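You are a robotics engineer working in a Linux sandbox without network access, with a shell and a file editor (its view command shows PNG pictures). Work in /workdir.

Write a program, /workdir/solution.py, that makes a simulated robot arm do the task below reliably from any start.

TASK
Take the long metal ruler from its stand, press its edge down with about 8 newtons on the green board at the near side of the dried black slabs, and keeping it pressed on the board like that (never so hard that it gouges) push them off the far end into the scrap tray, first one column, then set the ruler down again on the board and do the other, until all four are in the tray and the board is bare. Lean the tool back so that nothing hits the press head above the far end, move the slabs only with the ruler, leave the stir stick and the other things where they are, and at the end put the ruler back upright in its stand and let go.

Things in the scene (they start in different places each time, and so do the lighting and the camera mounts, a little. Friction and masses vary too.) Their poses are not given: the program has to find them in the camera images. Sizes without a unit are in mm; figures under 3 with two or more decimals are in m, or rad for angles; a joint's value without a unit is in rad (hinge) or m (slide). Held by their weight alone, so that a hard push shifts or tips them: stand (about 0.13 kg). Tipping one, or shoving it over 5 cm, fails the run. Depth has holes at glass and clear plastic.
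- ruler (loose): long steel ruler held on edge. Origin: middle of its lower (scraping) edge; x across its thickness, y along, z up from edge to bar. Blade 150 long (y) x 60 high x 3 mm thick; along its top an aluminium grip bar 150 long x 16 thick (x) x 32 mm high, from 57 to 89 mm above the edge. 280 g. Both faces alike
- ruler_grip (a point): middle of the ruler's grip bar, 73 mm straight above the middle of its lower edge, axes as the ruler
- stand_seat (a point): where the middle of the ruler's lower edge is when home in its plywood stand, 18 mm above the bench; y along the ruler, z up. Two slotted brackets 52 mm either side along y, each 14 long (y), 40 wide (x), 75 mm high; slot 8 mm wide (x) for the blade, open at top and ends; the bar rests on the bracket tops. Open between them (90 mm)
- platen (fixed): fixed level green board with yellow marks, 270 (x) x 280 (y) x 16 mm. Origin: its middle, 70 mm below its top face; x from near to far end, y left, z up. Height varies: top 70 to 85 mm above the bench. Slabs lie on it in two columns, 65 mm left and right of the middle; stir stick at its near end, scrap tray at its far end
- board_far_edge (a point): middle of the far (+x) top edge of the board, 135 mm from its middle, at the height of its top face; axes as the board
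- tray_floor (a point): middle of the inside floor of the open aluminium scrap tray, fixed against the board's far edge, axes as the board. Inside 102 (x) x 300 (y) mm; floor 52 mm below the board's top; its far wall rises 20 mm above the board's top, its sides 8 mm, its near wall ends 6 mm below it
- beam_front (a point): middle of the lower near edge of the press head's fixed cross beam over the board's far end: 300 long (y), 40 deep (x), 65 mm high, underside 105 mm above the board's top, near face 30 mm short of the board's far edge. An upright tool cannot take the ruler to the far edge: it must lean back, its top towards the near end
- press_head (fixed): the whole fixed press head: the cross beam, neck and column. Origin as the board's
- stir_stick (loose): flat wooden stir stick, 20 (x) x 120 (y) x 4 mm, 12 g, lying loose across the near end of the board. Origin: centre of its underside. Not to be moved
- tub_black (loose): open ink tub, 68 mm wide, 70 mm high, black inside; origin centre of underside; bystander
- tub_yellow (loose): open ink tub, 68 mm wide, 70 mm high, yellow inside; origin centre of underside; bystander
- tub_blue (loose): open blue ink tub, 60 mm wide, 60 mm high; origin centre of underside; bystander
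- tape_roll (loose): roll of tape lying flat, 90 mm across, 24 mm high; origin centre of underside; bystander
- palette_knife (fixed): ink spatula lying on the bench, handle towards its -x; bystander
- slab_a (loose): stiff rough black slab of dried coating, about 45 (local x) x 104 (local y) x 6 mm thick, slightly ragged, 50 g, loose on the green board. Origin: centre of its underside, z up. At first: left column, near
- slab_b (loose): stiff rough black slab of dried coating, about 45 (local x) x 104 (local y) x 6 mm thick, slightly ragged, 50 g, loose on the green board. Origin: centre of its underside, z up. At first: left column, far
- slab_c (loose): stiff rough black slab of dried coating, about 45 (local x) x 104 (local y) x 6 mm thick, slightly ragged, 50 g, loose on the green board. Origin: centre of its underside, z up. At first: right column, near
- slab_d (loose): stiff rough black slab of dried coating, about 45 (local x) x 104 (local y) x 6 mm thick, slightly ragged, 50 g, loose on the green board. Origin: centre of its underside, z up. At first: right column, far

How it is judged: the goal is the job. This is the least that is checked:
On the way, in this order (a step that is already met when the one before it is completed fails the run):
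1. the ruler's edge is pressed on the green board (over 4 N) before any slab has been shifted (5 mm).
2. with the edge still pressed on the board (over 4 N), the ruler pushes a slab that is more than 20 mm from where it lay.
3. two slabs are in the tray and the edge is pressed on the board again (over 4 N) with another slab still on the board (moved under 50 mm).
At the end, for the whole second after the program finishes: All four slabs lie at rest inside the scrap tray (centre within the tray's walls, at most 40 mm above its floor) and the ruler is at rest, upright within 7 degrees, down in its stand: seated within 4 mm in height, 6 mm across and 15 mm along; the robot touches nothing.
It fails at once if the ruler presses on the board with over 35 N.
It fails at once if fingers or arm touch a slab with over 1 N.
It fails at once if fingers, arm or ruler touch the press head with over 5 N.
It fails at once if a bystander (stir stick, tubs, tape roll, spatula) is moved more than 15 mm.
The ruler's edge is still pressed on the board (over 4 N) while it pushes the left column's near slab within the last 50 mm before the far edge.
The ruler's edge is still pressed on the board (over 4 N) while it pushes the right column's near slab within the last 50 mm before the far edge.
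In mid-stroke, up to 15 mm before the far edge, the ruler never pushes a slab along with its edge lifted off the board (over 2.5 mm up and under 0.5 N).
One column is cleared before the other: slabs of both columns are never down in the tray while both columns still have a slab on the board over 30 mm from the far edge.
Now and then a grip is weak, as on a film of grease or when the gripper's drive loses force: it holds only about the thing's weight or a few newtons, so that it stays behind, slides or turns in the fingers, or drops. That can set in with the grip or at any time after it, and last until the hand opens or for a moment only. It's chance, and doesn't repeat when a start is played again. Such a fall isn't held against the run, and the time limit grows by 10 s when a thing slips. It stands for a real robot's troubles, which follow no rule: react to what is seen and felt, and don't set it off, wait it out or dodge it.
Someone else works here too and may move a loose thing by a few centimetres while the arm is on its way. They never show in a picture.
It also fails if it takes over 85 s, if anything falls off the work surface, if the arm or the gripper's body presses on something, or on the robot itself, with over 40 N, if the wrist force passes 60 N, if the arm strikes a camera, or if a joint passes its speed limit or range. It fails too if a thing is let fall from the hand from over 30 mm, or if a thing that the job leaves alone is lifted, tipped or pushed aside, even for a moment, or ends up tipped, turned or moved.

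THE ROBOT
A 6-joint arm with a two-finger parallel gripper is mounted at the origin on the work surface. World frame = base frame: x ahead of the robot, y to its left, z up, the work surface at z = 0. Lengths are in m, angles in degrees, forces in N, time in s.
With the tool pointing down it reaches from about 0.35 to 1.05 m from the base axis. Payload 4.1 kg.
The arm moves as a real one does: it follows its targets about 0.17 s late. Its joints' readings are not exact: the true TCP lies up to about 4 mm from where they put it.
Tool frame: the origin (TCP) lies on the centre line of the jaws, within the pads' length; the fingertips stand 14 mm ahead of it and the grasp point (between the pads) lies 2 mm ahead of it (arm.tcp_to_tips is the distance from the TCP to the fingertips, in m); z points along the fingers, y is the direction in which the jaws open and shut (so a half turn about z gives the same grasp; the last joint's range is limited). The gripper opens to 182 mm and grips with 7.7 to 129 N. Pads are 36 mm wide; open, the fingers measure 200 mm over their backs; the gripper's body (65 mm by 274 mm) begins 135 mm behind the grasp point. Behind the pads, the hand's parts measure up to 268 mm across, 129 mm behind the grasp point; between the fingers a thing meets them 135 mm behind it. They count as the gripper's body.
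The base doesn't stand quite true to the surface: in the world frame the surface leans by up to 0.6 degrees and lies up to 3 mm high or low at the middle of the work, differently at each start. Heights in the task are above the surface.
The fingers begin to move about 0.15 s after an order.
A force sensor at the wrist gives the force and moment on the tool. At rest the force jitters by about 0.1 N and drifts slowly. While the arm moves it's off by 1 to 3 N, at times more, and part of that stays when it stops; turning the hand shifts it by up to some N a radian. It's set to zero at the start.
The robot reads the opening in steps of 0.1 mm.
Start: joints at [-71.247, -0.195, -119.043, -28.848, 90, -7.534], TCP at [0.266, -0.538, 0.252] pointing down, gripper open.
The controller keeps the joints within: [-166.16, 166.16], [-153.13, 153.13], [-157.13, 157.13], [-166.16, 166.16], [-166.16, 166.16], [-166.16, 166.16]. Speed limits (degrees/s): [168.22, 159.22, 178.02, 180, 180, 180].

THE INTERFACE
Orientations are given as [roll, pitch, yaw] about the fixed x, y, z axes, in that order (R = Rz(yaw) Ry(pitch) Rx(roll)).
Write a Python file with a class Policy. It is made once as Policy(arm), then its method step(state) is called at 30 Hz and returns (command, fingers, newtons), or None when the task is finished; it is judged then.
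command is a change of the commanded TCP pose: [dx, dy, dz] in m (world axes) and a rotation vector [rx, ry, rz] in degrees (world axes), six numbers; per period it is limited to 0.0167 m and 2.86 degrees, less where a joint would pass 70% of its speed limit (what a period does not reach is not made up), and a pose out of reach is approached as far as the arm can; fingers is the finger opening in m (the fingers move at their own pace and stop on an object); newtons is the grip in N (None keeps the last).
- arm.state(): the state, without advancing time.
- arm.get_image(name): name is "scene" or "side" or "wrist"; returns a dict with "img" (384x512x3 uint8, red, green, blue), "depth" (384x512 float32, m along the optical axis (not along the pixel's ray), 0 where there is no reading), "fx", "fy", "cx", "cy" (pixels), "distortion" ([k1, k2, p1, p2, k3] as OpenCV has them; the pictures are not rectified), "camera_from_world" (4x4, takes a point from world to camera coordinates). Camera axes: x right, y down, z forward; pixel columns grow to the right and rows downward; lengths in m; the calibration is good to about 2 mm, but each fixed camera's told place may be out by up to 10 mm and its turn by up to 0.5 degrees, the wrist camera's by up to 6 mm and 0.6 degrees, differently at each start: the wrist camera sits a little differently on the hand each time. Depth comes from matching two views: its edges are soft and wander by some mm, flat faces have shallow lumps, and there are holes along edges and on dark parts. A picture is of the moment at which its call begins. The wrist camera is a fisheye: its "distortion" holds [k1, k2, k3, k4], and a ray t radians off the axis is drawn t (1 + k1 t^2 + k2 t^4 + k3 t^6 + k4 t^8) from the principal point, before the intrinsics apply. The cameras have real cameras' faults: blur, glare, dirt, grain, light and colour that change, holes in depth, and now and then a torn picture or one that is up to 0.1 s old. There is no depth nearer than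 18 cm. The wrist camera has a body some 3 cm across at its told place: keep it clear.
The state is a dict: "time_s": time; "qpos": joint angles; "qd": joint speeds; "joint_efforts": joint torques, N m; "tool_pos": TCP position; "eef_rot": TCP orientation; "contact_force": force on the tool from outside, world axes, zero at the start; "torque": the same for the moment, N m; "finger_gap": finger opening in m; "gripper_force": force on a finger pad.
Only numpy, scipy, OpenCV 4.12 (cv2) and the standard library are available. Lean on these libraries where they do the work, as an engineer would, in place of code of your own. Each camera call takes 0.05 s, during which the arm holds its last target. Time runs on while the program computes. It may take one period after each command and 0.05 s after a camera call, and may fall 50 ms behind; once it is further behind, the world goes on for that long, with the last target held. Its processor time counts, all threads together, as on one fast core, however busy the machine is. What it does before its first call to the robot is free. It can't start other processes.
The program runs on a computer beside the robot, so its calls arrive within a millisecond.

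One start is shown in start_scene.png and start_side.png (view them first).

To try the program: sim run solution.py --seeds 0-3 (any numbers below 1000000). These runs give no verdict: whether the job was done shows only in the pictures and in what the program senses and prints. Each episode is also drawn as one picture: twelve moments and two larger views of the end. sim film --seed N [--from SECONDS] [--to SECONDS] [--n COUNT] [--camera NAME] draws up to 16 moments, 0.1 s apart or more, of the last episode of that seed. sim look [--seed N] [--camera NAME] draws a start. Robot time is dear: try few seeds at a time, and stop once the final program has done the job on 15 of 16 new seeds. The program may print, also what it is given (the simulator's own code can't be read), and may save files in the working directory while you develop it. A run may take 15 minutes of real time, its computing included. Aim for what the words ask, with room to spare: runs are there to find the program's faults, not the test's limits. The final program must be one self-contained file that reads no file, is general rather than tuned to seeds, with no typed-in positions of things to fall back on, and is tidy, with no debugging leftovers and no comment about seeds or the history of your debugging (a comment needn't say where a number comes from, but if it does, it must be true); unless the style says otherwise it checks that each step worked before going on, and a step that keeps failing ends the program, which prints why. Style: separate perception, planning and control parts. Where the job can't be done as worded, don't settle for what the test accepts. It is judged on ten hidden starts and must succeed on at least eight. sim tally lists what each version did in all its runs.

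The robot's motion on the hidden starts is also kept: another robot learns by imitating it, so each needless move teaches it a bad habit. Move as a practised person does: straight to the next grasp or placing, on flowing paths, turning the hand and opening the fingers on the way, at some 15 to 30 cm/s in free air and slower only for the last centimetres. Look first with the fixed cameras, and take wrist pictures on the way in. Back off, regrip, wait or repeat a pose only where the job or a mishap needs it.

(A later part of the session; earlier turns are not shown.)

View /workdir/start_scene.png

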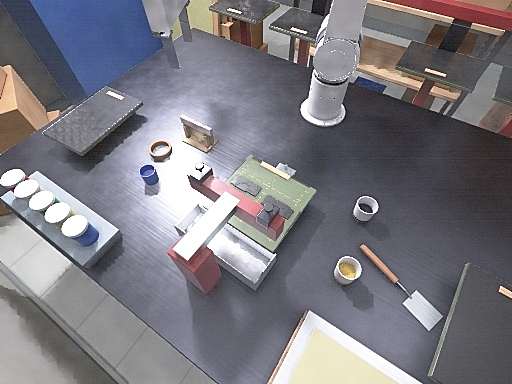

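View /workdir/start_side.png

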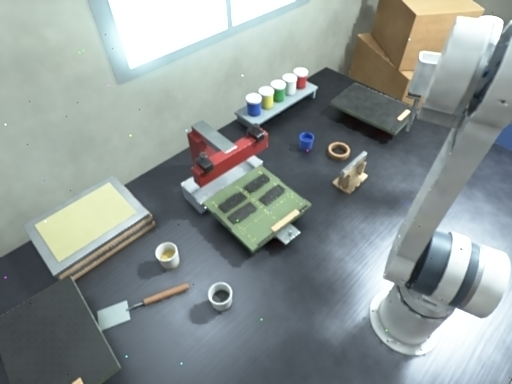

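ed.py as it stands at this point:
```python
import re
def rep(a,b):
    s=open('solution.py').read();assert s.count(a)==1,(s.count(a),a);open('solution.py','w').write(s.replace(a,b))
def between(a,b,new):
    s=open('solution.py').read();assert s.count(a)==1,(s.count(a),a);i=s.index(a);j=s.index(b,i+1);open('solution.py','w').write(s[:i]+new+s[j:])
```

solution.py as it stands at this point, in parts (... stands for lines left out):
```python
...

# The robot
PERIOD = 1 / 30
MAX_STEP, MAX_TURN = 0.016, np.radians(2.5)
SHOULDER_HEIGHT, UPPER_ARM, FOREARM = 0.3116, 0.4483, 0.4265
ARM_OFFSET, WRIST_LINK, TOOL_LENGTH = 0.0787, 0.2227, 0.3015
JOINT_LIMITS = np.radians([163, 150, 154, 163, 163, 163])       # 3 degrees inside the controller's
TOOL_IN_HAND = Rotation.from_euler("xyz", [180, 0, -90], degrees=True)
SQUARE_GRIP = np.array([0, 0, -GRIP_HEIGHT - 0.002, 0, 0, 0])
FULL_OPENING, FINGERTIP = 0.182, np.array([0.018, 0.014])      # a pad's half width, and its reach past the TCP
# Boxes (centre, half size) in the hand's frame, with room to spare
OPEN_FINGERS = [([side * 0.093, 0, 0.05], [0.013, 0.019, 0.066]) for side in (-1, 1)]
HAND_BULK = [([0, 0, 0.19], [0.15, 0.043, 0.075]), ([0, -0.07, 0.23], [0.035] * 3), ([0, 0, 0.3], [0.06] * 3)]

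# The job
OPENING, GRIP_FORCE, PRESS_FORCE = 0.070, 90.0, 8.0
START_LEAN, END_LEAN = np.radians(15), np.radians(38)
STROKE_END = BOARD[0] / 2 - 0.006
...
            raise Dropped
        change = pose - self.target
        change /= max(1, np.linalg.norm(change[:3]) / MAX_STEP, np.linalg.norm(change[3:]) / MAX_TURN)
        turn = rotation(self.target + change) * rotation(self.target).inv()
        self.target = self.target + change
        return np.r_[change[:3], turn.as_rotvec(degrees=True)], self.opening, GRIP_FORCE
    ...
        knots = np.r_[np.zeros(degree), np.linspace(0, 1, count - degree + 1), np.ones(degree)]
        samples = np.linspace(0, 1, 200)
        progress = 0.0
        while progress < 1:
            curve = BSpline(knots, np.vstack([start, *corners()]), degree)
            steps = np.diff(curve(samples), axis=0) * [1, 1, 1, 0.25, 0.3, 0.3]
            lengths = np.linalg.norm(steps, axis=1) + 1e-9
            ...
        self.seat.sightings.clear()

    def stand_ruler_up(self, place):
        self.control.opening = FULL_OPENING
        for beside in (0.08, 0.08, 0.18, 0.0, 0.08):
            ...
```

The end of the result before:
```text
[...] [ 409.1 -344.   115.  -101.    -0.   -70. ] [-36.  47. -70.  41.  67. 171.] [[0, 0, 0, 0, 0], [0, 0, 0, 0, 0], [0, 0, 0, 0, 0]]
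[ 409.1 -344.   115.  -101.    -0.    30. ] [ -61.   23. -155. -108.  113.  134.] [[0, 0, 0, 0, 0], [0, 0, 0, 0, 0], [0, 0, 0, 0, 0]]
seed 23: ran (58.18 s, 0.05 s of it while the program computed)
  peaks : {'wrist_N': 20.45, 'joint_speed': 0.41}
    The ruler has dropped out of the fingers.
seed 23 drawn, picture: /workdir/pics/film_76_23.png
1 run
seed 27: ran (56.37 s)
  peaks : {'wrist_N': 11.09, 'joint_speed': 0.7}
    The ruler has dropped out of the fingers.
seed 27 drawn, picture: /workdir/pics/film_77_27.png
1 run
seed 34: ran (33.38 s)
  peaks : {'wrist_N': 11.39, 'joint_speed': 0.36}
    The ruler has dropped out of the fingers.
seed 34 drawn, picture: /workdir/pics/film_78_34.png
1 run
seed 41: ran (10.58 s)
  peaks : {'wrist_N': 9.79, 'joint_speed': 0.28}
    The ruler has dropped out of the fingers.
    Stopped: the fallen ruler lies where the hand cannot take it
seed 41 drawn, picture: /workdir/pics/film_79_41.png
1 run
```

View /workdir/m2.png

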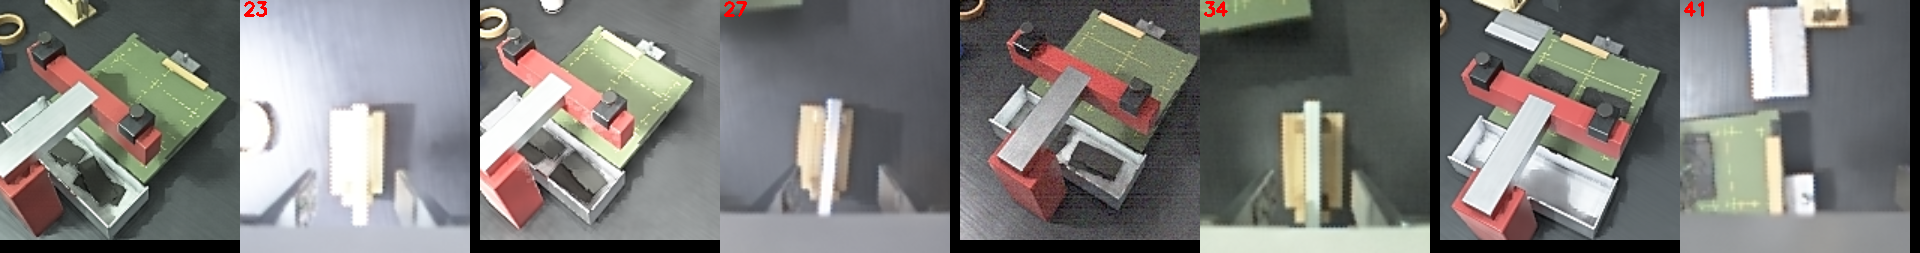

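```bash
cd /workdir; python3 - <<'E'
from lib import *
s=[e for e in load(27) if e[0]=='st'];q=np.array([e[1]['qpos'] for e in s]);print(q.min(0),q.max(0));e=max(s,key=lambda e:abs(e[1]['qd']).max());print(e[1]['time_s'],e[1]['qd'],e[1]['qpos'],ff(e[2]),e[3])
import solution as S;print(ff(s[-1][2]),ff(S.hand_pose(s[-1][1])))
E
cat > e1.py <<'E'
from ed import *
s=open('solution.py').read().replace('FULL_OPENING','WIDE_OPENING');open('solution.py','w').write(s)
rep("WIDE_OPENING, FINGERTIP = 0.182, np.array([0.018, 0.014])      #","FINGERTIP = np.array([0.018, 0.014])                            #")
rep('OPENING, GRIP_FORCE, PRESS_FORCE = 0.070, 90.0, 8.0',"OPENING, WIDE_OPENING = 0.070, 0.168                            # round the bar's thickness, round its length\nGRIP_FORCE, PRESS_FORCE = 90.0, 8.0")
rep('[side * 0.093, 0, 0.05], [0.013,','[side * 0.088, 0, 0.05], [0.008,')
rep('''        turn = rotation(self.target + change)''','''        swing = wrap(joints(self.target + change) - joints(self.target), 2 * np.pi)
        change /= max(1, np.abs(swing).max() / MAX_JOINT_STEP)
        turn = rotation(self.target + change)''')
rep('MAX_STEP, MAX_TURN = 0.016, np.radians(2.5)','MAX_STEP, MAX_TURN, MAX_JOINT_STEP = 0.016, np.radians(2.5), np.radians(3.3)')
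rep('        while progress < 1:\n','        while progress < 1 or np.abs(self.target - corners()[-1]).max() > 0.01:\n')
E
python3 e1.py; sed -i 's/load(23)/load(41)/' v.py; python3 v.py | sed -n 4p; cat solution.py
```

```bash
cd /workdir; sed -n '290,740p' solution.py; awk 'length>120{print FILENAME": "FNR}' solution.py
```

```text
[ -71.2491  -23.2692 -152.2999 -144.9669   35.7358 -131.2776] [ 54.8498  61.1445 -96.1505   9.4438  99.146  129.1365]
50.4333 [ -0.008  -30.6066  35.7655 126.0505  10.2023  76.1133] [  53.8474   11.4059 -138.9951  -61.6416   36.0546  -91.2011] [440.2 334.1 217.7 216.   -0.   50.2] recover_ruler/look_from/move/follow
[453.1 331.3 220.  -10.9   0.    0. ] [454.2 328.5 214.   -6.3  -6.8   1.2]
(array([ 0.5155, -0.218 ,  0.0346, -1.4774,  0.0104, -0.5236]), array([ 0.4381, -0.3324,  0.1024,  1.6192,  0.    ,  1.0858])) (array([ 0.5155, -0.218 ,  0.0328,  1.6641, -0.0104, -0.3491]), array([ 0.2107, -0.4532,  0.0384,  1.6641, -0.    , -0.3877])) 0.11321878433227539
"""Scrape four dried slabs off a press board into its tray with a ruler, then put the ruler back.

A pose is [x, y, z, yaw, lean, roll] in metres and radians. Its axes are those of the ruler: x across
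the blade, y along it, z up; a positive lean tips the top towards -x. The hand's pose has its origin
at the TCP and the axes of a ruler held squarely, so the jaws shut along its x.
"""
from collections import deque
from itertools import product

import cv2
import numpy as np
from scipy import ndimage
from scipy.interpolate import BSpline, RectBivariateSpline
from scipy.optimize import least_squares
from scipy.spatial import KDTree
from scipy.spatial.transform import Rotation

cv2.setNumThreads(1)

# Sizes of the things
RULER_LENGTH, RULER_HEIGHT, GRIP_HEIGHT = 0.150, 0.089, 0.073
BAR_HEIGHT, BAR_THICKNESS, BLADE_THICKNESS = 0.032, 0.016, 0.003
SEAT_HEIGHT, BRACKET_HEIGHT = 0.018, 0.075
SLOT_DEPTH = BRACKET_HEIGHT - SEAT_HEIGHT
STAND_BASE, STAND_BASE_HEIGHT = np.array([0.080, 0.130]), 0.012
BOARD = np.array([0.270, 0.280])
SLAB, SLAB_THICKNESS = np.array([0.045, 0.104]), 0.006

# Weights of red, green and blue that bring out the board's paint and bare wood
GREEN, WOOD = np.float32([-0.5, 1, -0.5]), np.float32([1.0, 0.3, -0.7])

# The robot
PERIOD = 1 / 30
MAX_STEP, MAX_TURN, MAX_JOINT_STEP = 0.016, np.radians(2.5), np.radians(3.3)
SHOULDER_HEIGHT, UPPER_ARM, FOREARM = 0.3116, 0.4483, 0.4265
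ARM_OFFSET, WRIST_LINK, TOOL_LENGTH = 0.0787, 0.2227, 0.3015
JOINT_LIMITS = np.radians([163, 150, 154, 163, 163, 163])       # 3 degrees inside the controller's
TOOL_IN_HAND = Rotation.from_euler("xyz", [180, 0, -90], degrees=True)
SQUARE_GRIP = np.array([0, 0, -GRIP_HEIGHT - 0.002, 0, 0, 0])
FINGERTIP = np.array([0.018, 0.014])                            # a pad's half width, and its reach past the TCP
# Boxes (centre, half size) in the hand's frame, with room to spare
OPEN_FINGERS = [([side * 0.088, 0, 0.05], [0.008, 0.019, 0.066]) for side in (-1, 1)]
HAND_BULK = [([0, 0, 0.19], [0.15, 0.043, 0.075]), ([0, -0.07, 0.23], [0.035] * 3), ([0, 0, 0.3], [0.06] * 3)]

# The job
OPENING, WIDE_OPENING = 0.070, 0.168                            # round the bar's thickness, round its length
GRIP_FORCE, PRESS_FORCE = 90.0, 8.0
START_LEAN, END_LEAN = np.radians(15), np.radians(38)
STROKE_END = BOARD[0] / 2 - 0.006
TRAVEL_SPEED, STROKE_SPEED = 0.28, 0.05
HOVER = 0.006                       # height of the edge from which the board is felt for
TRIES = 4


class Failure(Exception):
    """The job cannot go on."""


class Dropped(Exception):
    """The ruler is no longer between the fingers."""


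# ---------------------------------------------------------------------------------------- geometry

def make_pose(x=0.0, y=0.0, z=0.0, yaw=0.0, lean=0.0, roll=0.0):
    return np.array([x, y, z, yaw, lean, roll], float)


def rotation(pose):
    return Rotation.from_euler("ZYX", pose[3:] * [1, -1, 1])


def pose_from(position, turn):
    return np.r_[position, turn.as_euler("ZYX") * [1, -1, 1]]


def to_world(pose, points):
    return points @ rotation(pose).as_matrix().T + pose[:3]


def to_local(pose, points):
    return (points - pose[:3]) @ rotation(pose).as_matrix()


def compose(outer, inner):
    return pose_from(to_world(outer, inner[:3]), rotation(outer) * rotation(inner))


def inverse(pose):
    return pose_from(to_local(pose, np.zeros(3)), rotation(pose).inv())


def raised(pose, height):
    return pose + make_pose(z=height)


def wrap(angle, period):
    return (angle + period / 2) % period - period / 2


def hand_pose(state):
    tool = Rotation.from_euler("xyz", state["eef_rot"], degrees=True)
    return pose_from(state["tool_pos"], tool * TOOL_IN_HAND.inv())


# -------------------------------------------------------------------------------------- perception

class Camera:
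    """One camera's lens model, and the source of its views."""

    def __init__(self, arm, name):
        self.arm, self.name, self.on_wrist = arm, name, name == "wrist"
        self.lens = cv2.fisheye if self.on_wrist else cv2
        self.mount_error = np.zeros(3)
        self.matrix = self.distortion = self.rays = self.hand_in_camera = self.latest = None

    def look(self):
        state = self.arm.state()
        shot = self.arm.get_image(self.name)
        if self.rays is None:
            self.matrix = np.array([[shot["fx"], 0, shot["cx"]], [0, shot["fy"], shot["cy"]], [0, 0, 1]])
            self.distortion = np.array(shot["distortion"], float)
            pixels = np.indices(shot["depth"].shape, float)[::-1].reshape(2, 1, -1).T.copy()
            flat = self.lens.undistortPoints(pixels, self.matrix, self.distortion)[:, 0]
            self.rays = np.c_[flat, np.ones(len(flat))].astype(np.float32)
        placement = np.linalg.inv(shot["camera_from_world"])
        eye, hand = pose_from(placement[:3, 3], Rotation.from_matrix(placement[:3, :3])), hand_pose(state)
        if self.on_wrist:                                   # an old picture comes with the pose of its own moment
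            if self.hand_in_camera is None:
                self.hand_in_camera = compose(inverse(eye), hand)
            hand = compose(eye, self.hand_in_camera)
            eye[:3] += rotation(hand).apply(self.mount_error)
        self.latest = View(self, shot, eye, hand, state["finger_gap"])
        return self.latest

    def project(self, points):
        zero = np.zeros(3)
        return self.lens.projectPoints(points.reshape(-1, 1, 3), zero, zero, self.matrix, self.distortion)[0][:, 0]


class View:
    """A picture, with its depth as world points and their heights above the bench."""

    def __init__(self, camera, shot, eye, hand, gap):
        self.camera, self.image, self.hand, self.gap = camera, shot["img"], hand, gap
        self.origin, self.axes = eye[:3], rotation(eye).as_matrix()
        depth = shot["depth"].ravel()
        pixels = np.flatnonzero(depth > 0)
        points = (camera.rays[pixels] * depth[pixels, None]) @ self.axes.T + self.origin
        x, y, z = points.T
        in_reach = (x > 0.12) & (x * x + y * y < 1.0) & (np.abs(y) < 0.7) & (z > -0.04)
        self.pixels, self.points = pixels[in_reach], points[in_reach]
        self.bench = fit_plane(self.points[::9], (0.03, 0.012, 0.005))
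        self.heights = self.points[:, 2] - self.bench_at(self.points)

    def bench_at(self, points):
        return points[..., :2] @ self.bench[:2] + self.bench[2]

    def as_image(self, values, blank):
        """One value for each point as an image, with `blank` where there is no depth."""
        image = np.full(self.image.shape[:2], blank, np.float32)
        image.flat[self.pixels] = values
        return image

    def top_view(self, image, pose, half_size, cell):
        """An image laid flat on a pose's xy plane (rows along x), and which cells the hand leaves visible."""
        knots = [np.linspace(-half, half, 9) for half in half_size]
        cells = [np.arange(-half, half + cell / 2, cell) for half in half_size]
        points = to_world(pose, np.stack(np.meshgrid(*knots, 0.0, indexing="ij"), -1).reshape(-1, 3))

        def spread(values):
            return RectBivariateSpline(*knots, values.reshape(9, 9))(*cells).astype(np.float32)

        columns, rows = map(spread, self.camera.project((points - self.origin) @ self.axes).T)
        flat = cv2.remap(image, columns, rows, cv2.INTER_LINEAR).astype(np.float32)
        if not self.camera.on_wrist:
            return flat, np.ones(rows.shape, bool)
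        # The bar, the fingers and the gripper's body, as outlines in the plane of the bar's top.
        eye = to_local(self.hand, self.origin)
        sight = to_local(self.hand, points) - eye
        crossing = eye + sight * (SQUARE_GRIP[2] + RULER_HEIGHT - eye[2]) / sight[:, 2:]
        across, along = np.abs(spread(crossing[:, 0])), spread(crossing[:, 1])
        hidden = (across < 0.011) & (along > -0.085) | (across < 0.026 + 0.55 * along) | (along > 0.005)
        return flat, ~hidden


def fit_plane(points, tolerances):
    """Coefficients of z = a x + b y + c, closing in from z = 0 on the points within each tolerance in turn."""
    terms = np.c_[points[:, :2], np.ones(len(points))]
    plane = np.zeros(3)
    for tolerance in tolerances:
        close = np.abs(points[:, 2] - terms @ plane) < tolerance
        if close.sum() > 50:
            plane = np.linalg.lstsq(terms[close], points[close, 2], rcond=None)[0]
    return plane


def fit_robustly(terms, lengths):
    """Linear least squares that gives little weight to misfits of over a millimetre."""
    return least_squares(lambda unknowns: terms @ unknowns - lengths, np.zeros(terms.shape[1]),
                         lambda _: terms.copy(), loss="soft_l1", f_scale=0.0007)


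def clusters(points, cell, least):
    """Groups of at least `least` points that hang together seen from above."""
    if len(points) < least:
        return []
    index = ((points[:, :2] - points[:, :2].min(0)) / cell).astype(int)
    grid = np.zeros(index.max(0) + 1, bool)
    grid[tuple(index.T)] = True
    labels = ndimage.label(grid, np.ones((3, 3)))[0][tuple(index.T)]
    return [points[labels == label] for label in np.flatnonzero(np.bincount(labels) >= least)]


def fit_line(points):
    """A point on, and the direction of, the line through 2-D points with strays among them."""
    line = cv2.fitLine(np.float32(points * 1000), cv2.DIST_HUBER, 8, 0.01, 0.001).ravel().astype(float)
    return line[2:] / 1000, wrap(np.arctan2(line[1], line[0]), np.pi)


def match_rectangle(view, image, guess, size, span, swing, cell, least_sides=3):
    """The pose, within span and swing of the guess, of a bright rectangle in a one-channel image (NaN: unknown)."""
    half_size = np.ceil((size / 2 + span + 0.015) / cell) * cell
    flat, visible = view.top_view(image, guess, half_size, cell)
    visible = cv2.erode(np.float32(visible & np.isfinite(flat)), np.ones((5, 5), np.uint8))
    slopes = np.gradient(cv2.GaussianBlur(np.nan_to_num(flat, nan=0.5), (0, 0), 0.002 / cell)) * visible
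    field = np.dstack([*slopes / (np.percentile(np.abs(slopes), 99.5) + 1e-9), visible]).astype(np.float32)
    inward = np.array([[1], [-1], [1j], [-1j]])             # the plane as complex numbers
    square = -inward * (1 + 1j * np.linspace(-0.9, 0.9, 40))
    outline = (square.real * size[0] + 1j * square.imag * size[1]) / 2

    def sample(spots, normals):
        table = (spots.reshape(len(spots), -1) + complex(*half_size)) / cell
        found = cv2.remap(field, np.float32(table.imag), np.float32(table.real), cv2.INTER_LINEAR)
        found = found.reshape(*spots.shape, 3)
        return found[..., 0] * normals.real + found[..., 1] * normals.imag, found[..., 2]

    # Search for the pose at which all visible sides lie on steps of brightness.
    shifts = np.arange(-span, span + 1e-6, 0.004)
    yaws = np.linspace(-swing, swing, 2 * int(swing * size.max() / 0.009) + 3)
    x, y, yaws = np.reshape(np.meshgrid(shifts, shifts, yaws), (3, -1, 1, 1))
    rises, seen = sample(outline[:, 2::5] * np.exp(1j * yaws) + x + 1j * y, inward * np.exp(1j * yaws))
    sides = np.maximum(rises.sum(-1), 0) / np.maximum(seen.sum(-1), 2.5)
    best = np.log(sides + 0.2).sum(-1).argmax()
    centre, yaw = (x + 1j * y)[best].item(), yaws[best].item()

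    # Then fit shift, turn and a common margin to the places of those steps.
    arms, normals = outline * np.exp(1j * yaw), np.broadcast_to(inward * np.exp(1j * yaw), outline.shape)
    depths = np.linspace(-0.008, 0.008, 33)
    rises, _ = sample((centre + arms)[..., None] + normals[..., None] * depths, normals[..., None])
    peaks = rises.max(-1)
    weights = np.maximum(rises - 0.5 * peaks[..., None], 1e-9)
    offsets = weights @ depths / weights.sum(-1)
    _, seen = sample((centre + arms + normals * offsets)[..., None] + normals[..., None] * [-0.002, 0.002], 0j)
    good = (peaks > 0.3) & (seen.min(-1) > 0.99)
    if (good.sum(1) >= 5).sum() < least_sides or not good[2:].any():
        return None
    terms = np.dstack([normals.real, normals.imag, (1j * arms * normals.conj()).real, np.ones(arms.shape)])[good]
    fit = fit_robustly(np.vstack([terms, [0, 0, 0, 1]]), np.r_[offsets[good], 0])
    if np.median(np.abs(fit.fun)) > 0.002:
        return None
    return compose(guess, make_pose(centre.real + fit.x[0], centre.imag + fit.x[1], yaw=yaw + fit.x[2]))


def find_mount_error(view):
    """How far the wrist camera sits from its told place, judged by where it sees the open fingers."""
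    local = to_local(view.hand, view.points)
    pads = local[(np.abs(local[:, 2] - 0.009) < 0.021) & (np.abs(local[:, 1]) < 0.04)]
    faces = [pads[np.abs(pads[:, 0] - side * view.gap / 2) < 0.02] for side in (-1, 1)]
    if min(map(len, faces)) < 60:
        return None
    across = np.mean([np.median(face[:, 0]) for face in faces])
    along = np.mean([np.percentile(face[:, 1], 10) for face in faces]) + 0.016
    return -np.array([across, along, 0])


def find_board(view):
    """Rough pose of the board's top face: a plate of its height and size with the beam over its far end."""
    cell = 0.008
    overhead = view.points[np.abs(view.heights - 0.22) < 0.04, :2]
    best, most = None, 30
    for plate in clusters(view.points[np.abs(view.heights - 0.078) < 0.016], cell, 1000):
        top = np.median(plate[:, 2])
        index = np.int32((plate[np.abs(plate[:, 2] - top - 0.002) < 0.007, :2] + 1) / cell)
        grid = np.zeros(index.max(0) + 4, bool)
        grid[tuple(index.T)] = True
        solid = ndimage.binary_opening(ndimage.binary_fill_holes(grid), iterations=3)
        if not solid.any():
            continue
        centre, size, angle = cv2.minAreaRect(np.float32((np.argwhere(solid) + 0.5) * cell - 1))
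        beam = overhead[np.linalg.norm(overhead - centre, axis=1) < 0.2] - centre
        if np.abs(size - BOARD).max() < 0.05 and len(beam) > most:
            ahead = np.arctan2(*beam.mean(0)[::-1])
            best, most = make_pose(*centre, top, ahead + wrap(np.radians(angle) - ahead, np.pi / 2)), len(beam)
    return best


def board_relief(view, board):
    """An image of heights above the board's face as this view has it (NaN: no depth), and that face's level."""
    local = to_local(board, view.points)
    plane = fit_plane(local[(np.abs(local) < [0.12, 0.125, 0.03]).all(1)], (0.03, 0.004, 0.0025, 0.002))
< truncated lines 306-833 >
...        except Dropped:
                print("The ruler has dropped out of the fingers.")
            in_stand = False
        raise Failure("the ruler keeps going astray")

    def calibrate(self):
        errors = []
        for _ in range(2 * TRIES):
            error = find_mount_error(self.wrist.look())
            if error is not None:
                errors.append(error)
            if len(errors) == 3:
                self.wrist.mount_error = np.median(errors, axis=0)
                return
        raise Failure("the wrist camera does not see the fingers")

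    def survey(self):
        """Find the board, the slabs and the ruler with the fixed cameras."""
        for _ in range(2 * TRIES):
            side, scene = [camera.look() for camera in self.fixed]
            board = find_board(side)
            ruler = None if board is None else find_ruler_from_afar((side, scene), board)
            if ruler is not None:
                refined = refine_board(side, board)
                self.board, self.seat = Track(board if refined is None else refined), Track(ruler)
                slabs = find_slabs(side, self.board.pose)
                self.slabs = column(slabs, 1)[:2] + column(slabs, -1)[:2]
                if len(self.slabs) == 4:
                    return
        raise Failure("the board, the four slabs or the ruler cannot be found")

    def measure_grip(self):
        for _ in range(TRIES):
            grip = find_grip(self.wrist.look())
            if grip is not None:
                self.grip = Track(grip, memory=1)
                return grip
        raise Failure("the ruler cannot be seen in the fingers")

    def set_down(self, place):
        """Lower a ruler that may have slid in the fingers the last few millimetres to a place."""
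        control = self.control
        yield from control.wait(0.2)
        hand = hand_for(place, self.measure_grip())
        if hand[2] < control.target[2] - 0.001:
            yield from control.lower(hand, 0.012, 0.0, control.steady_force(3)[2] + 4, rebound=0.003)

    def reach_for_ruler(self):
        """Bring the open fingers round the bar, following it with the wrist camera; True if they are there."""
        control, ruler = self.control, self.seat
        start, limit = control.target, control.steady_force()[2] + 10
        from_afar = np.linalg.norm((start - ruler.pose)[:2]) > 0.08

        def corners():
            grasp = hand_for(ruler.pose)
            if from_afar:
                return [round_the_base(start, raised(grasp, 0.16)), raised(grasp, 0.15), raised(grasp, 0.06), grasp]
            return [raised(start, max(0, grasp[2] + 0.07 - start[2])), raised(grasp, 0.07), grasp]

        def watch(left):
            view = left < 0.17 and self.glance()
            if view:
                ruler.add(find_upright_ruler(view, self.board.pose, ruler.best))
            return left < 0.06 and (not ruler.settled(0.015) or control.forces[-1][2] > limit)

        if (yield from control.follow(corners, watch=watch)):
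            return ruler.settled(0.007)
        yield control.command(raised(control.target, MAX_STEP))
        return False

    def take_ruler(self):
        control = self.control
        in_place = False
        for _ in range(TRIES):
            if in_place:
                yield from control.move(hand_for(self.seat.pose), speed=0.08)
            elif not (yield from self.reach_for_ruler()):
                print("The ruler is not where it was: reaching for it again.")
                if self.seat.misses:
                    self.seat.sightings.clear()
                    self.seat.add(find_ruler_from_afar([camera.look() for camera in self.fixed], self.board.pose))
                continue
            grasp = control.target
            in_place = yield from control.close(BAR_THICKNESS)
            if in_place:
                grip = self.measure_grip()
                self.seat = Track(compose(control.hand, grip) * [1, 1, 1, 1, 0, 0])
                # The elbow sticks as it reverses: a slow start, bowed outwards, spares the stand most of the drag.
                bow = make_pose(*0.006 * grasp[:2] / np.hypot(*grasp[:2]), 0.004)
                firm = yield from control.move(grasp + bow, raised(grasp, 0.018), speed=0.03, end_speed=0.03,
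                                               watch=lambda _: control.grip_is_slack())
                if firm and abs(self.measure_grip()[2] - grip[2]) < 0.002:
                    self.way_out = [raised(self.seat.pose, height) for height in (0.03, 0.14)]
                    self.seat.add(find_seat(self.wrist.latest, self.seat.pose))
                    return
                print("The grip is weak: gripping the ruler afresh in its stand.")
                yield from self.set_down(self.seat.pose)
            yield from control.release()
        raise Failure("the ruler cannot be taken from its stand")

    def clear_board(self):
        for side in (1, -1):
            for _ in range(TRIES):
                if column(self.slabs, side):
                    yield from self.push_column(side)
            if column(self.slabs, side):
                raise Failure("slabs stay on the board")

    def push_column(self, side):
        control = self.control
        self.landing = Track(plan_landing(self.slabs, side))

        def corners():
            glide = Stroke(self.board.pose, self.landing.pose).glide()
            return [hand_for(pose, self.grip.pose) for pose in self.way_out + glide]

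        def watch(left):
            view = (0.015 < left < 0.14 or control.grip_is_slack()) and self.glance()
            if view:
                self.grip.add(find_grip(view))
                board = refine_board(view, self.board.best) if left < 0.14 else None
                if board is not None:
                    self.board.add(board)
                    self.slabs = updated_slabs(self.slabs, find_slabs(view, board))
                    self.landing.add(plan_landing(self.slabs, side, find_stick(view, board)))
            return left < 0.03 and not self.board.settled(0.01) or left < 0.06 and control.forces[-1][2] > 5

        if not (yield from control.follow(corners, end_speed=0.012, watch=watch)):
            print("The board is not where it was expected: coming in again.")
            yield control.command(raised(control.target, MAX_STEP))
            self.way_out = []
            return
        stroke = Stroke(self.board.pose, self.landing.pose)
        try:
            finished = yield from control.scrape(stroke, self.grip.pose.copy(), near_side(self.slabs, side))
        finally:
            x = to_local(stroke.board, compose(control.target, self.grip.pose)[:3])[0]
            self.slabs = pushed_slabs(self.slabs, side, x)
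        if not finished:
            yield from self.regrip_on_board(stroke, x)
            return
        seen = [column(find_slabs(self.wrist.look(), stroke.board), side) for _ in range(2)]
        self.slabs += min(seen, key=len)
        self.way_out = stroke.retreat()

    def regrip_on_board(self, stroke, x):
        """Skim back along the swept lane, stand the ruler on its edge, and open and shut the fingers round it."""
        print("The ruler gives way in the fingers: gripping it afresh on the board.")
        control, rest = self.control, stroke.rest()
        yield from control.move(hand_for(stroke.ruler(x - 0.012, 0.005), self.grip.pose),
                                hand_for(raised(rest, 0.006), self.grip.pose), speed=0.12)
        yield from self.set_down(rest)
        yield from control.release(0.04)
        yield from control.move(hand_for(rest), speed=0.05)
        yield from control.wait(0.2)
        if not (yield from control.close(BAR_THICKNESS)):
            raise Dropped
        self.measure_grip()
        self.way_out = [raised(rest, 0.04)]

    def put_back(self):
        control, seat = self.control, self.seat
        seat.sightings.clear()
        way_in = [0.13]

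        def above(height):
            return hand_for(compose(seat.pose, make_pose(aside, 0, height)), self.grip.pose)

        def corners():
            leaving = [hand_for(pose, self.grip.pose) for pose in self.way_out]
            return leaving + [above(height) for height in way_in + [SLOT_DEPTH + 0.011]]

        def watch(left):
            view = left < 0.07 and self.glance(0.16)
            if view:
                self.grip.add(find_grip(view))
                seat.add(find_seat(view, seat.best))

        def lined_up():
            edge = to_local(seat.best, compose(control.hand, self.grip.best)[:3])
            return seat.settled(0.002) and abs(edge[0] - aside) < 0.001

        for aside in (0, 0.003, -0.003, 0, 0.006, -0.006):
            yield from control.follow(corners, end_speed=0.02, watch=watch)
            yield from control.follow(lambda: [above(SLOT_DEPTH + 0.004)], 0.02, 0.012, watch)
            deadline = control.time + 1.5
            while not lined_up() and control.time < deadline:
                watch(0)
                astray = np.linalg.norm((seat.best - control.hand)[:2])
                yield control.command(above(SLOT_DEPTH + np.clip(astray, 0.004, 0.012)))
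            free = control.steady_force()[2]
            if (yield from control.lower(above(SLOT_DEPTH - 0.007), 0.012, 0.012, free + 2.2)):
                self.measure_grip()
                yield from control.lower(above(0), 0.03 if control.grip_is_slack() else 0.1, 0.0, free + 5, 0.004)
                if compose(control.hand, self.measure_grip())[2] < seat.pose[2] + 0.015:
                    yield from control.release()
                    yield from control.move(raised(control.target, 0.06))
                    return
            print("The blade has missed the slots: trying again.")
            self.way_out, way_in = [raised(compose(control.target, self.grip.pose), 0.005)], []
        raise Failure("the ruler does not go into its stand")

    def look_from(self, place, height):
        """Hold the empty hand where the wrist camera sees all round a place, and look."""
        control, board = self.control, self.board.pose
        goal = short_of_beam(make_pose(place[0], place[1], height, self.seat.best[3]), board)
        leave = short_of_beam(np.r_[control.target[:2], height, control.target[3:]], board)
        yield from control.move(leave, round_the_base(leave, goal), goal)
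        yield from control.wait(0.2)
        return self.wrist.look()

    def recover_ruler(self):
        """Find a ruler that has left the fingers, and see that it stands in its stand."""
        self.control.opening, self.control.holding, self.control.speed = OPENING, False, 0.0
        place, view = self.control.hand, None
        if np.linalg.norm((place - self.seat.best)[:2]) < 0.2:
            view = yield from self.look_from(self.seat.best, 0.24)
            self.seat.sightings.clear()
            self.seat.add(find_seat(view, self.seat.best))
        if view is None or find_upright_ruler(view, self.board.pose, self.seat.best) is None:
            yield from self.stand_ruler_up(place)
            self.control.opening = OPENING
            yield from self.look_from(self.seat.best, 0.22)
        self.seat.sightings.clear()

    def stand_ruler_up(self, place):
        self.control.opening = WIDE_OPENING
        for beside in (0.08, 0.08, 0.18, 0.0, 0.08):
            view = yield from self.look_from(place + make_pose(y=beside), 0.26)
            fallen = find_fallen_ruler(view, self.board.pose, self.seat.best)
            if fallen is None:
                continue
            near = find_obstacles(view, self.board.pose, fallen)
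            far = [find_obstacles(camera.look(), self.board.pose, fallen) for camera in self.fixed]
            rescue = Rescue(self.seat.best, near, np.vstack([near, *far]))
            direct = rescue.into_stand(fallen)
            plan = direct or rescue.onto_free_bench(fallen)
            if not plan:
                raise Failure("the fallen ruler lies where the hand cannot take it")
            moved = yield from self.carry_by_ends(*plan, into_slots=bool(direct))
            if moved and direct:
                return
            place = plan[1] if moved else fallen
        raise Failure("the fallen ruler cannot be found or picked up")

    def carry_by_ends(self, pick, place, into_slots):
        """Move the ruler gripped by the ends of its bar; False if the fingers shut on nothing."""
        control = self.control
        yield from control.move(aloft(pick), raised(pick, 0.06), raised(pick, 0.005), end_speed=0.01)
        yield from control.wait(0.2)
        yield from control.lower(raised(pick, -0.001), 0.01, 0.0, control.steady_force(5)[2] + 2.5, rebound=0.004)
        if not (yield from control.close(RULER_LENGTH)):
            yield from control.release(WIDE_OPENING)
            return False
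        place = compose(place, compose(inverse(pick), control.hand))
        place, entry = unwound(place), SLOT_DEPTH + 0.010 if into_slots else 0.015
        yield from control.move(raised(pick, 0.05), aloft(pick), round_the_base(aloft(pick), aloft(place)),
                                aloft(place), raised(place, entry))
        across = compose(self.seat.best, make_pose(1)) - self.seat.best
        for aside in (0, 0.004, -0.004, 0.008, -0.008, 0.002, -0.002, 0.006, -0.006) if into_slots else (0,):
            goal = place + aside * across
            yield from control.move(raised(goal, entry), speed=0.04)
            yield from control.wait(0.3)
            limit = control.steady_force(3)[2] + 2.2
            if not into_slots or (yield from control.lower(raised(goal, entry - 0.022), 0.012, 0.012, limit)):
                if (yield from control.lower(raised(goal, 0.010), 0.04, 0.012, limit + 2)):
                    yield from control.lower(raised(goal, -0.006), 0.012, 0.0, limit, rebound=0.003)
                yield from control.release(WIDE_OPENING)
                yield from control.move(raised(control.target, 0.07), end_speed=0.1)
                return True
        raise Failure("the fallen ruler does not go into its stand")

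    def ruler_is_home(self):
        for _ in range(TRIES):
            view = self.wrist.look()
            ruler, seat = find_upright_ruler(view, self.board.pose, self.seat.best), find_seat(view, self.seat.best)
            seat = self.seat.best if seat is None else seat
            if ruler is not None and (np.abs(to_local(seat, ruler[:3])) < [0.005, 0.012, 0.0035]).all():
                return True
        return False


class Policy:
    def __init__(self, arm):
        self.control = Controller(arm.state())
        self.job = Job(arm, self.control)
        self.commands = self.job.run()

    def step(self, state):
        self.control.sense(state)
        self.job.ease_tracks()
        try:
            return next(self.commands, None)
        except Failure as reason:
            print(f"Stopped: {reason}")
            return None
```

```text
        centre, size, angle = cv2.minAreaRect(np.float32((np.argwhere(solid) + 0.5) * cell - 1))
        beam = overhead[np.linalg.norm(overhead - centre, axis=1) < 0.2] - centre
        if np.abs(size - BOARD).max() < 0.05 and len(beam) > most:
            ahead = np.arctan2(*beam.mean(0)[::-1])
            best, most = make_pose(*centre, top, ahead + wrap(np.radians(angle) - ahead, np.pi / 2)), len(beam)
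    return best


def board_relief(view, board):
    """An image of heights above the board's face as this view has it (NaN: no depth), and that face's level."""
    local = to_local(board, view.points)
    plane = fit_plane(local[(np.abs(local) < [0.12, 0.125, 0.03]).all(1)], (0.03, 0.004, 0.0025, 0.002))
    return view.as_image(local[:, 2] - local[:, :2] @ plane[:2] - plane[2], blank=np.nan), plane[2]


def refine_board(view, guess):
    """The board's pose from its outline: in depth from close by, in colour from afar."""
    relief, level = board_relief(view, guess)
    face = np.float32(np.abs(relief - 0.006) < 0.010) if view.camera.on_wrist else view.image @ GREEN
    return match_rectangle(view, face, raised(guess, level), BOARD, span=0.028, swing=0.09, cell=0.002)


def find_slabs(view, board):
    """Centres of the slabs in sight in the board's frame, clearest first: raised, and less green than their rim."""
    cell, half_size, rim = 0.002, BOARD / 2 - 0.003, 0.012
    layers = np.dstack([view.image @ GREEN, board_relief(view, board)[0] / SLAB_THICKNESS])
    flat, visible = view.top_view(layers, raised(board, SLAB_THICKNESS / 2), half_size, cell)
    green, relief = flat[..., 0], flat[..., 1]
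    dull, bright = np.percentile(green[visible], [10, 75])
    measured = visible & (np.abs(relief - 0.5) < 2)
    relief = np.where(measured, np.clip(relief, -0.5, 1.5), 0)
    slabness = (relief + np.clip((bright - green) / max(bright - dull, 8), -0.2, 1.2)) / (1 + measured)

    def local_mean(values, valid, size, offset=(0, 0)):
        kernel = tuple(2 * int(length / cell / 2) + 1 for length in size[::-1])
        sums = cv2.blur(np.dstack([values * valid, valid]).astype(np.float32), kernel, borderType=cv2.BORDER_CONSTANT)
        sums = ndimage.shift(sums, np.r_[offset, 0] / -cell, order=0, mode="nearest")
        return sums[..., 0] / np.maximum(sums[..., 1], 0.1), sums[..., 1]

    inside, seen = local_mean(slabness, visible, SLAB)
    contrasts = [inside - local_mean(slabness, visible, np.where(axis, rim, SLAB), sign * axis * (SLAB + rim) / 2)[0]
                 for axis in np.eye(2) for sign in (-1, 1)]
    score = np.mean(contrasts, axis=0)
    peaks = (score == ndimage.maximum_filter(score, np.int32(1.7 * SLAB / cell))) & (score > 0.12) & (seen > 0.75)
    peaks &= inside > 0.3
    if view.camera.on_wrist:                                # its depth is fine enough to tell a slab from a shadow
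        peaks &= (score > 0.4) & (local_mean(relief, measured, SLAB)[0] > 0.4)
    return list(np.argwhere(peaks)[np.argsort(-score[peaks])] * cell - half_size)


def find_stick(view, board):
    """How far up the board the stir stick reaches, as an x in the board's frame."""
    cell = 0.002
    relief, _ = view.top_view(board_relief(view, board)[0], board, BOARD / 2, cell)
    stick = ndimage.binary_opening(np.abs(relief[:len(relief) // 3] - 0.0045) < 0.002, np.ones((4, 15)))
    return np.flatnonzero(stick.any(1)).max(initial=0) * cell - BOARD[0] / 2


def find_upright_ruler(view, board, near=None):
    """Pose of the ruler standing at the stand's height beside the board, from the top of its bar."""
    on_bar = np.abs(view.heights - SEAT_HEIGHT - RULER_HEIGHT) < (0.011 if view.camera.on_wrist else 0.02)
    points = view.points[on_bar]
    points = points[np.abs(to_local(board, points)[:, 1]) > 0.165]
    if near is not None:
        points = points[np.linalg.norm(points[:, :2] - near[:2], axis=1) < 0.16]
    local = np.abs(to_local(view.hand, points))
    on_finger = (np.abs(local[:, 0] - view.gap / 2 - 0.006) < 0.012) & (local[:, 1] < 0.026) & (local[:, 2] < 0.035)
    for bar in sorted(clusters(points[~on_finger], 0.008, 50), key=len, reverse=True):
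        middle, direction = fit_line(bar[:, :2])
        pose = make_pose(*middle, np.percentile(bar[:, 2], 60) - RULER_HEIGHT, wrap(direction + np.pi / 2, np.pi))
        across, along, _ = to_local(pose, bar).T
        first, last = np.percentile(along, [1, 99])
        if across.std() > 0.009 or not 0.05 < last - first < 0.18:
            continue
        if view.camera.on_wrist:                     # the gripper's body hides the other end
            return compose(pose, make_pose(y=first + RULER_LENGTH / 2))
        if last - first > 0.115:
            return compose(pose, make_pose(y=(first + last) / 2))
    return None


def find_ruler_from_afar(views, board):
    """The upright ruler's pose, averaged over those of the fixed cameras that see it."""
    poses = [pose for pose in (find_upright_ruler(view, board) for view in views) if pose is not None]
    return np.mean(poses, axis=0) if poses else None


def find_seat(view, guess):
    """Pose of the stand's seat, from the outline of its plywood base: in colour or, under glare, in depth."""
    floor = make_pose(*guess[:2], view.bench_at(guess) + STAND_BASE_HEIGHT, guess[3])
    search = dict(guess=floor, size=STAND_BASE, span=0.052, swing=0.2, cell=0.0015)
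    base = match_rectangle(view, view.image @ WOOD, **search)
    if base is None:
        relief = view.as_image(np.clip(view.heights / STAND_BASE_HEIGHT, 0, 1), blank=np.nan)
        base = match_rectangle(view, relief, **search, least_sides=2)
    if base is None:
        return None
    upright = -view.bench[:2] * (SEAT_HEIGHT + GRIP_HEIGHT - STAND_BASE_HEIGHT)     # the stand leans with the bench
    turned = abs(base[3] - guess[3]) > np.radians(2)
    return make_pose(*base[:2] + upright, guess[2], base[3] if turned else guess[3])


def find_grip(view):
    """Pose of the held ruler in the hand, from the top of its bar beside the fingers."""
    local = to_local(view.hand, view.points)
    bar = local[(np.abs(local - [0, -0.075, 0]) < [0.005, 0.05, 0.05]).all(1), 1:]
    bar = max(clusters(bar, 0.004, 20), key=len, default=None)
    if bar is None:
        return None
    middle, roll = fit_line(bar)
    if abs(roll) < np.radians(1.8):                         # within what the depth's lumps can feign
        roll = 0.0
    top = make_pose(0, *middle, roll=roll)
    end = np.percentile((bar - middle) @ [np.cos(roll), np.sin(roll)], 2)
    return compose(top, make_pose(0, end + RULER_LENGTH / 2, -RULER_HEIGHT))


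def find_fallen_ruler(view, board, seat):
    """The ruler lying or leaning somewhere, seen end on: origin in the bar, x along it, z from edge to bar."""
    def within(pose, centre, half):
        return (np.abs(to_local(pose, view.points) - centre) < half).all(1)

    known = within(board, [0, 0, -0.05], [0.139, 0.144, 0.058]) | within(board, [0.3, 0, 0], [0.165, 0.165, 0.3])
    known |= within(seat, [0, 0, -0.012], [0.044, 0.069, 0.010]) | within(seat, [0, 0, 0], [0.024, 0.063, 0.060])
    loose = view.points[~known & (view.heights > 0.006) & (view.heights < 0.165)]
    for thing in clusters(loose, 0.005, 250):
        ruler = fit_ruler(thing)
        if ruler is not None:
            return ruler
    return None


def fit_ruler(points):
    """The end-on pose of a ruler whose face these points are: a plate of its length with a step up to the bar."""
    step = (BAR_THICKNESS - BLADE_THICKNESS) / 2
    for _ in range(3):
        along, across, _ = np.linalg.svd(points - points.mean(0), full_matrices=False)[2]
        across *= np.sign(np.cross(along, across)[2])
        face = pose_from(points.mean(0), Rotation.from_matrix(np.c_[along, across, np.cross(along, across)]))
        points = points[np.abs(to_local(face, points)[:, 2]) < 0.008]
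        if len(points) < 200:
            return None
    angle = wrap(np.radians(cv2.minAreaRect(np.float32(to_local(face, points)[:, :2]))[2]), np.pi / 2)
    for frame in (compose(face, make_pose(yaw=angle + turn)) for turn in (0, np.pi)):
        x, y, z = to_local(frame, points).T
        first, last = np.percentile(x, [1, 99])
        middle = np.percentile(y, 1) + BAR_HEIGHT / 2
        terms = np.c_[x - (first + last) / 2, y - middle, np.ones_like(x), y > middle + BAR_HEIGHT / 2]
        slope, tilt, top, drop = fit_robustly(terms, z).x
        if abs(last - first - RULER_LENGTH) < 0.012 and abs(drop + step) < 0.0025 and np.ptp(y) < 0.11:
            inner = make_pose((first + last) / 2, middle, top - BAR_THICKNESS / 2, 0, slope, np.pi / 2 + tilt)
            return compose(frame, inner)
    return None


def find_obstacles(view, board, fallen):
    """Thinned-out points of what stands on the bench, less the fallen ruler, the hand and stray depth readings."""
    cell, floor = (0.005, 0.009) if view.camera.on_wrist else (0.012, 0.018)
    on_ruler = (np.abs(to_local(fallen, view.points) + [0, 0, 0.028]) < [0.083, 0.02, 0.054]).all(1)
    beside = np.linalg.norm(view.points - fallen[:3], axis=1) < 0.12
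    points = view.points[(beside | (view.heights > floor)) & (view.heights < 0.31) & ~on_ruler]
    on_hand = np.linalg.norm(points - raised(view.hand, 0.1)[:3], axis=1) < 0.17
    points = points[~on_hand | (to_local(board, points)[:, 0] > 0.11)]
    thinned = points[np.unique(np.int64(points / cell) @ [1, 1000, 1000000], return_index=True)[1]]
    return thinned[KDTree(points).query_ball_point(thinned, 0.012, return_length=True) >= 12]


class Track:
    """A pose known from repeated sightings: their recent median, eased in so that paths to it stay smooth."""

    def __init__(self, pose, memory=3):
        self.best, self.easing, self.pose = pose.copy(), pose.copy(), pose.copy()
        self.sightings, self.misses = deque(maxlen=memory), 0

    def add(self, sighting):
        self.misses = self.misses + 1 if sighting is None else 0
        if sighting is not None:
            self.sightings.append(sighting)
            self.best = np.median(self.sightings, axis=0)

    def ease(self, dt):
        share = 1 - np.exp(-dt / 0.08)
        self.easing += share * (self.best - self.easing)
        self.pose += share * (self.easing - self.pose)

    def settled(self, tolerance):
        in_sight = len(self.sightings) > 1 and self.misses < 2
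        return in_sight and np.linalg.norm((self.sightings[-1] - self.pose)[:2]) < tolerance


# ---------------------------------------------------------------------------------------- planning

def hand_for(ruler, grip=SQUARE_GRIP):
    return compose(ruler, inverse(grip))


def joints(hand):
    """The joint angles that give a hand pose, elbow up."""
    centre = to_world(hand, np.array([0, 0, TOOL_LENGTH]))
    radius = np.sqrt(max(centre[:2] @ centre[:2] - ARM_OFFSET ** 2, 0))
    base = np.arctan2(centre[1], centre[0]) - np.arctan2(ARM_OFFSET, radius)
    pitch, swing, spin = (Rotation.from_euler("z", -base) * rotation(hand)).as_euler("YXZ")
    out, up = radius - WRIST_LINK * np.cos(pitch), centre[2] - SHOULDER_HEIGHT + WRIST_LINK * np.sin(pitch)
    fold = np.arccos(np.clip((out ** 2 + up ** 2 - UPPER_ARM ** 2 - FOREARM ** 2) / (2 * UPPER_ARM * FOREARM), -1, 1))
    shoulder = np.arctan2(out, up) - np.arctan2(FOREARM * np.sin(fold), UPPER_ARM + FOREARM * np.cos(fold))
    return np.array([base, shoulder, -fold, pitch + np.pi / 2 - shoulder - fold, swing + np.pi / 2,
                     wrap(np.pi / 2 - spin, 2 * np.pi)])


def unwound(hand):
    """The same pose, its yaw counted so that the way to it does not cross the last joint's stop."""
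    middle = joints(hand)[0] + np.pi / 2
    return np.r_[hand[:3], middle + wrap(hand[3] - middle, 2 * np.pi), hand[4:]]


def aloft(hand):
    """The same pose at a height where the hand can turn freely."""
    return np.r_[hand[:2], 0.28, hand[3:]]


def short_of_beam(hand, board):
    """The same pose, drawn back to the board's middle if it lies beyond."""
    beyond = max(0, to_local(board, hand[:3])[0])
    return hand - make_pose(beyond * np.cos(board[3]), beyond * np.sin(board[3]))


def round_the_base(start, end):
    """A corner half way that keeps a long move clear of the robot's own base."""
    middle = (start + end) / 2
    wanted = 0.85 * min(np.hypot(*start[:2]), np.hypot(*end[:2]))
    middle[:2] *= max(1, wanted / np.hypot(*middle[:2]))
    return middle


def column(slabs, side):
    return [slab for slab in slabs if side * slab[1] > 0]


def updated_slabs(known, seen):
    """The known slabs, each moved to where it has been seen again; hidden ones stay as they were."""
    return [next((new for new in seen if (np.abs(new - old) < 0.8 * SLAB).all()), old) for old in known]


def pushed_slabs(slabs, side, x):
    """The slabs left on the board once the ruler has come as far as x in one column."""
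    row = sorted(column(slabs, side), key=lambda slab: slab[0])
    row = [np.array([max(slab[0], x + (rank + 0.5) * SLAB[0]), slab[1]]) for rank, slab in enumerate(row)]
    return [slab for slab in row if slab[0] < BOARD[0] / 2 + 0.008] + column(slabs, -side)


def near_side(slabs, side):
    return min(slab[0] for slab in column(slabs, side)) - SLAB[0] / 2


def plan_landing(slabs, side, stick_x=-BOARD[0] / 2):
    """Where on the board to set the ruler down for one column: behind its slabs, clear of everything else."""
    lanes = [side * slab[1] + (SLAB[1] + RULER_LENGTH) / 2 + 0.012 for slab in column(slabs, -side)]
    first = near_side(slabs, side)
    x = np.clip((first + stick_x) / 2, first - 0.036, first - 0.012)
    return make_pose(x, side * max([0.066, *lanes]))


class Stroke:
    """The ruler's way along a column.

    The elbow cannot fold far enough for the full lean at the near end, so the lean grows along the way.
    The joints stick when they reverse, which would upset the press: the shallow glide sets shoulder, elbow
    and wrist turning before the edge touches, and the growing lean keeps each of them turning the same way.
    """

    GLIDE = (0.028, 0.05), (0.024, 0.018), (0.0, HOVER)     # distance before the landing, height

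    def __init__(self, board, landing):
        self.board, self.start, self.lane = board.copy(), landing[0], landing[1]
        back, height = self.GLIDE[1]
        leans = np.array([START_LEAN, 0])
        folds = [joints(hand_for(compose(board, landing + make_pose(-back, 0, height, lean=lean))))[2] for lean in leans]
        under_beam = np.interp(self.start, [-0.05, STROKE_END], [0, END_LEAN])
        self.first_lean = max(np.interp(-JOINT_LIMITS[2], folds, leans), under_beam)

    def ruler(self, x, height=0.0):
        done = max((x - self.start) / (STROKE_END - self.start), 0)
        lean = self.first_lean + (END_LEAN - self.first_lean) * done ** 1.35
        return compose(self.board, make_pose(x, self.lane, height, lean=lean))

    def glide(self):
        return [self.ruler(self.start - back, height) for back, height in self.GLIDE]

    def retreat(self):
        return [self.ruler(STROKE_END - back, height) for back, height in ((0.012, 0.012), (0.07, 0.035))]

    def rest(self):
        """A pose on the swept part of the lane in which the ruler can stand propped against an open finger."""
        return compose(self.board, make_pose(min(self.start, -0.04), self.lane, lean=np.radians(6)))


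class Rescue:
    """Plans for a fallen ruler: take it by the ends of its bar with a tilted hand, and tilt on until it stands."""

    def __init__(self, seat, near_obstacles, all_obstacles):
        self.seat, self.near_obstacles, self.all_obstacles = seat, near_obstacles, all_obstacles

    def is_clear(self, hand):
        """Whether the open hand can come straight down to this pose."""
        way = hand, raised(hand, 0.08), aloft(hand)
        if any((np.abs(joints(pose)) > JOINT_LIMITS).any() for pose in way):
            return False
        parts = (OPEN_FINGERS, self.near_obstacles), (HAND_BULK, self.all_obstacles)
        for pose, (boxes, points) in product(way, parts):
            local = to_local(pose, points)
            if any((np.abs(local - centre) < half).all(1).sum() > 2 for centre, half in boxes):
                return False
        return True

    def grasps(self, fallen, tilts):
        """Clear hand poses round the ends of the bar, those with the deeper bite first."""
        for bite, tilt, flip in product((0.011, 0.007), np.radians(tilts), (1, -1)):
            height = FINGERTIP @ [abs(np.sin(tilt)), np.cos(tilt)] + BAR_THICKNESS / 2 - bite
            hand = compose(fallen * [1, 1, 1, 1, 1, 0], make_pose(0, 0, height, np.arccos(flip), 0, flip * tilt))
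            if self.is_clear(hand):
                yield hand

    def into_stand(self, fallen):
        """Hand poses (pick, place) that seat the ruler, or None."""
        for pick in self.grasps(fallen, (30, 40, 20, 50, 60, 10, 0, -15)):
            for yaw in (np.pi / 2, -np.pi / 2):
                bar = compose(self.seat, make_pose(z=GRIP_HEIGHT, yaw=yaw))
                place = hand_for(bar, compose(inverse(pick), fallen))
                if self.is_clear(place):
                    return unwound(pick), unwound(place)
        return None

    def onto_free_bench(self, fallen):
        """Hand poses (pick, place) that lay the ruler where it can then be stood up from, or None."""
        spots = [radius * np.array([np.cos(bearing), np.sin(bearing)])
                 for radius, bearing in product((0.5, 0.58), np.radians(np.arange(-65, 66, 10)))]
        spots = [spot for spot in spots if (np.linalg.norm(self.all_obstacles[:, :2] - spot, axis=1) < 0.12).sum() < 5]
        spots.sort(key=lambda spot: np.linalg.norm(spot - self.seat[:2]))
        turns = np.radians([0, 45, -45, 90, -90, 135, -135, 180])
        picks = list(self.grasps(fallen, (0, -20, 20, -40)))
        for spot, turn in product(spots[:2], turns):
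            lying = make_pose(*spot, self.seat[2] - SEAT_HEIGHT + 0.010, fallen[3] + turn, 0, np.pi / 2)
            moves = ((pick, hand_for(lying, compose(inverse(pick), fallen))) for pick in picks)
            move = next((move for move in moves if self.is_clear(move[1])), None)
            if move and self.into_stand(lying):
                return tuple(map(unwound, move))
        return None


# ----------------------------------------------------------------------------------------- control

class Controller:
    """Turns poses and paths into commands. Its motions are generators that yield one command a period."""

    def __init__(self, state):
        self.state, self.dt = state, PERIOD
        self.target = hand_pose(state)
        self.opening, self.holding = OPENING, False
        self.speed = 0.0
        self.forces = deque([np.array(state["contact_force"])], maxlen=10)

    def sense(self, state):
        self.dt = np.clip(state["time_s"] - self.state["time_s"], PERIOD, 2.5 * PERIOD)
        self.state = state
        self.forces.append(np.array(state["contact_force"]))

    @property
    def time(self):
        return self.state["time_s"]

    @property
    def hand(self):
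        return hand_pose(self.state)

    def steady_force(self, samples=10):
        return np.median(list(self.forces)[-samples:], axis=0)

    def grip_is_slack(self):
        return self.state["gripper_force"] < 0.8 * GRIP_FORCE

    def command(self, pose):
        if self.holding and self.state["finger_gap"] < BAR_THICKNESS / 2:
            raise Dropped
        change = pose - self.target
        change /= max(1, np.linalg.norm(change[:3]) / MAX_STEP, np.linalg.norm(change[3:]) / MAX_TURN)
        swing = wrap(joints(self.target + change) - joints(self.target), 2 * np.pi)
        change /= max(1, np.abs(swing).max() / MAX_JOINT_STEP)
        turn = rotation(self.target + change) * rotation(self.target).inv()
        self.target = self.target + change
        return np.r_[change[:3], turn.as_rotvec(degrees=True)], self.opening, GRIP_FORCE

    def wait(self, seconds, until=lambda: False):
        end = self.time + seconds
        self.speed = 0.0
        while self.time < end and not until():
            yield self.command(self.target)

    def follow(self, corners, speed=TRAVEL_SPEED, end_speed=0.0, watch=None):
        """Flow along a curve shaped by corners(), which may shift on the way.

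        watch(distance left) is called every period; if it answers True the move breaks off and returns False.
        """
        start = self.target
        count = len(corners()) + 1
        degree = min(2, count - 1)
        knots = np.r_[np.zeros(degree), np.linspace(0, 1, count - degree + 1), np.ones(degree)]
        samples = np.linspace(0, 1, 200)
        progress = 0.0
        while progress < 1 or np.abs(self.target - corners()[-1]).max() > 0.01:
            curve = BSpline(knots, np.vstack([start, *corners()]), degree)
            steps = np.diff(curve(samples), axis=0) * [1, 1, 1, 0.25, 0.3, 0.3]
            lengths = np.linalg.norm(steps, axis=1) + 1e-9
            marks = np.r_[0, np.cumsum(lengths)]
            here = np.interp(progress, samples, marks)
            bends = np.linalg.norm(np.diff(steps / lengths[:, None], axis=0), axis=1) / lengths[1:]
            allowed = np.r_[speed ** 2, 0.8 / (bends + 1e-6) + 0.02 ** 2, max(end_speed, 0.004) ** 2]
            braking = np.sqrt((allowed + 0.6 * (marks - here))[marks >= here].min())
            arriving = max(end_speed, 0.01) + 5 * (marks[-1] - here)
            self.speed = min(speed, braking, arriving, self.speed + 0.6 * self.dt)
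            progress = np.interp(here + min(self.speed * self.dt, MAX_STEP), marks, samples)
            yield self.command(curve(progress))
            if watch and watch(marks[-1] - here):
                self.speed = 0.0
                return False
        self.speed = end_speed
        return True

    def move(self, *corners, **options):
        return (yield from self.follow(lambda: corners, **options))

    def close(self, width):
        """Shut the fingers; True if they have stopped on something of this width."""
        self.opening = 0.0
        gaps = deque(maxlen=3)

        def stopped():
            gaps.append(self.state["finger_gap"])
            return len(gaps) == 3 and np.ptp(gaps) < 0.0003 and gaps[-1] < width + 0.003

        yield from self.wait(1.5, stopped)
        self.holding = abs(self.state["finger_gap"] - width) < 0.003
        return self.holding

    def release(self, opening=OPENING):
        self.opening, self.holding = opening, False
        clear = min(opening - 0.002, self.state["finger_gap"] + 0.008)
        yield from self.wait(1.5, lambda: self.state["finger_gap"] > clear)

    def lower(self, pose, speed, end_speed, limit, rebound=0.012):
        """Go straight down to a pose; if the upward force passes the limit, spring back and return False."""
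        arrived = yield from self.move(pose, speed=speed, end_speed=end_speed,
solution.py: 566
```

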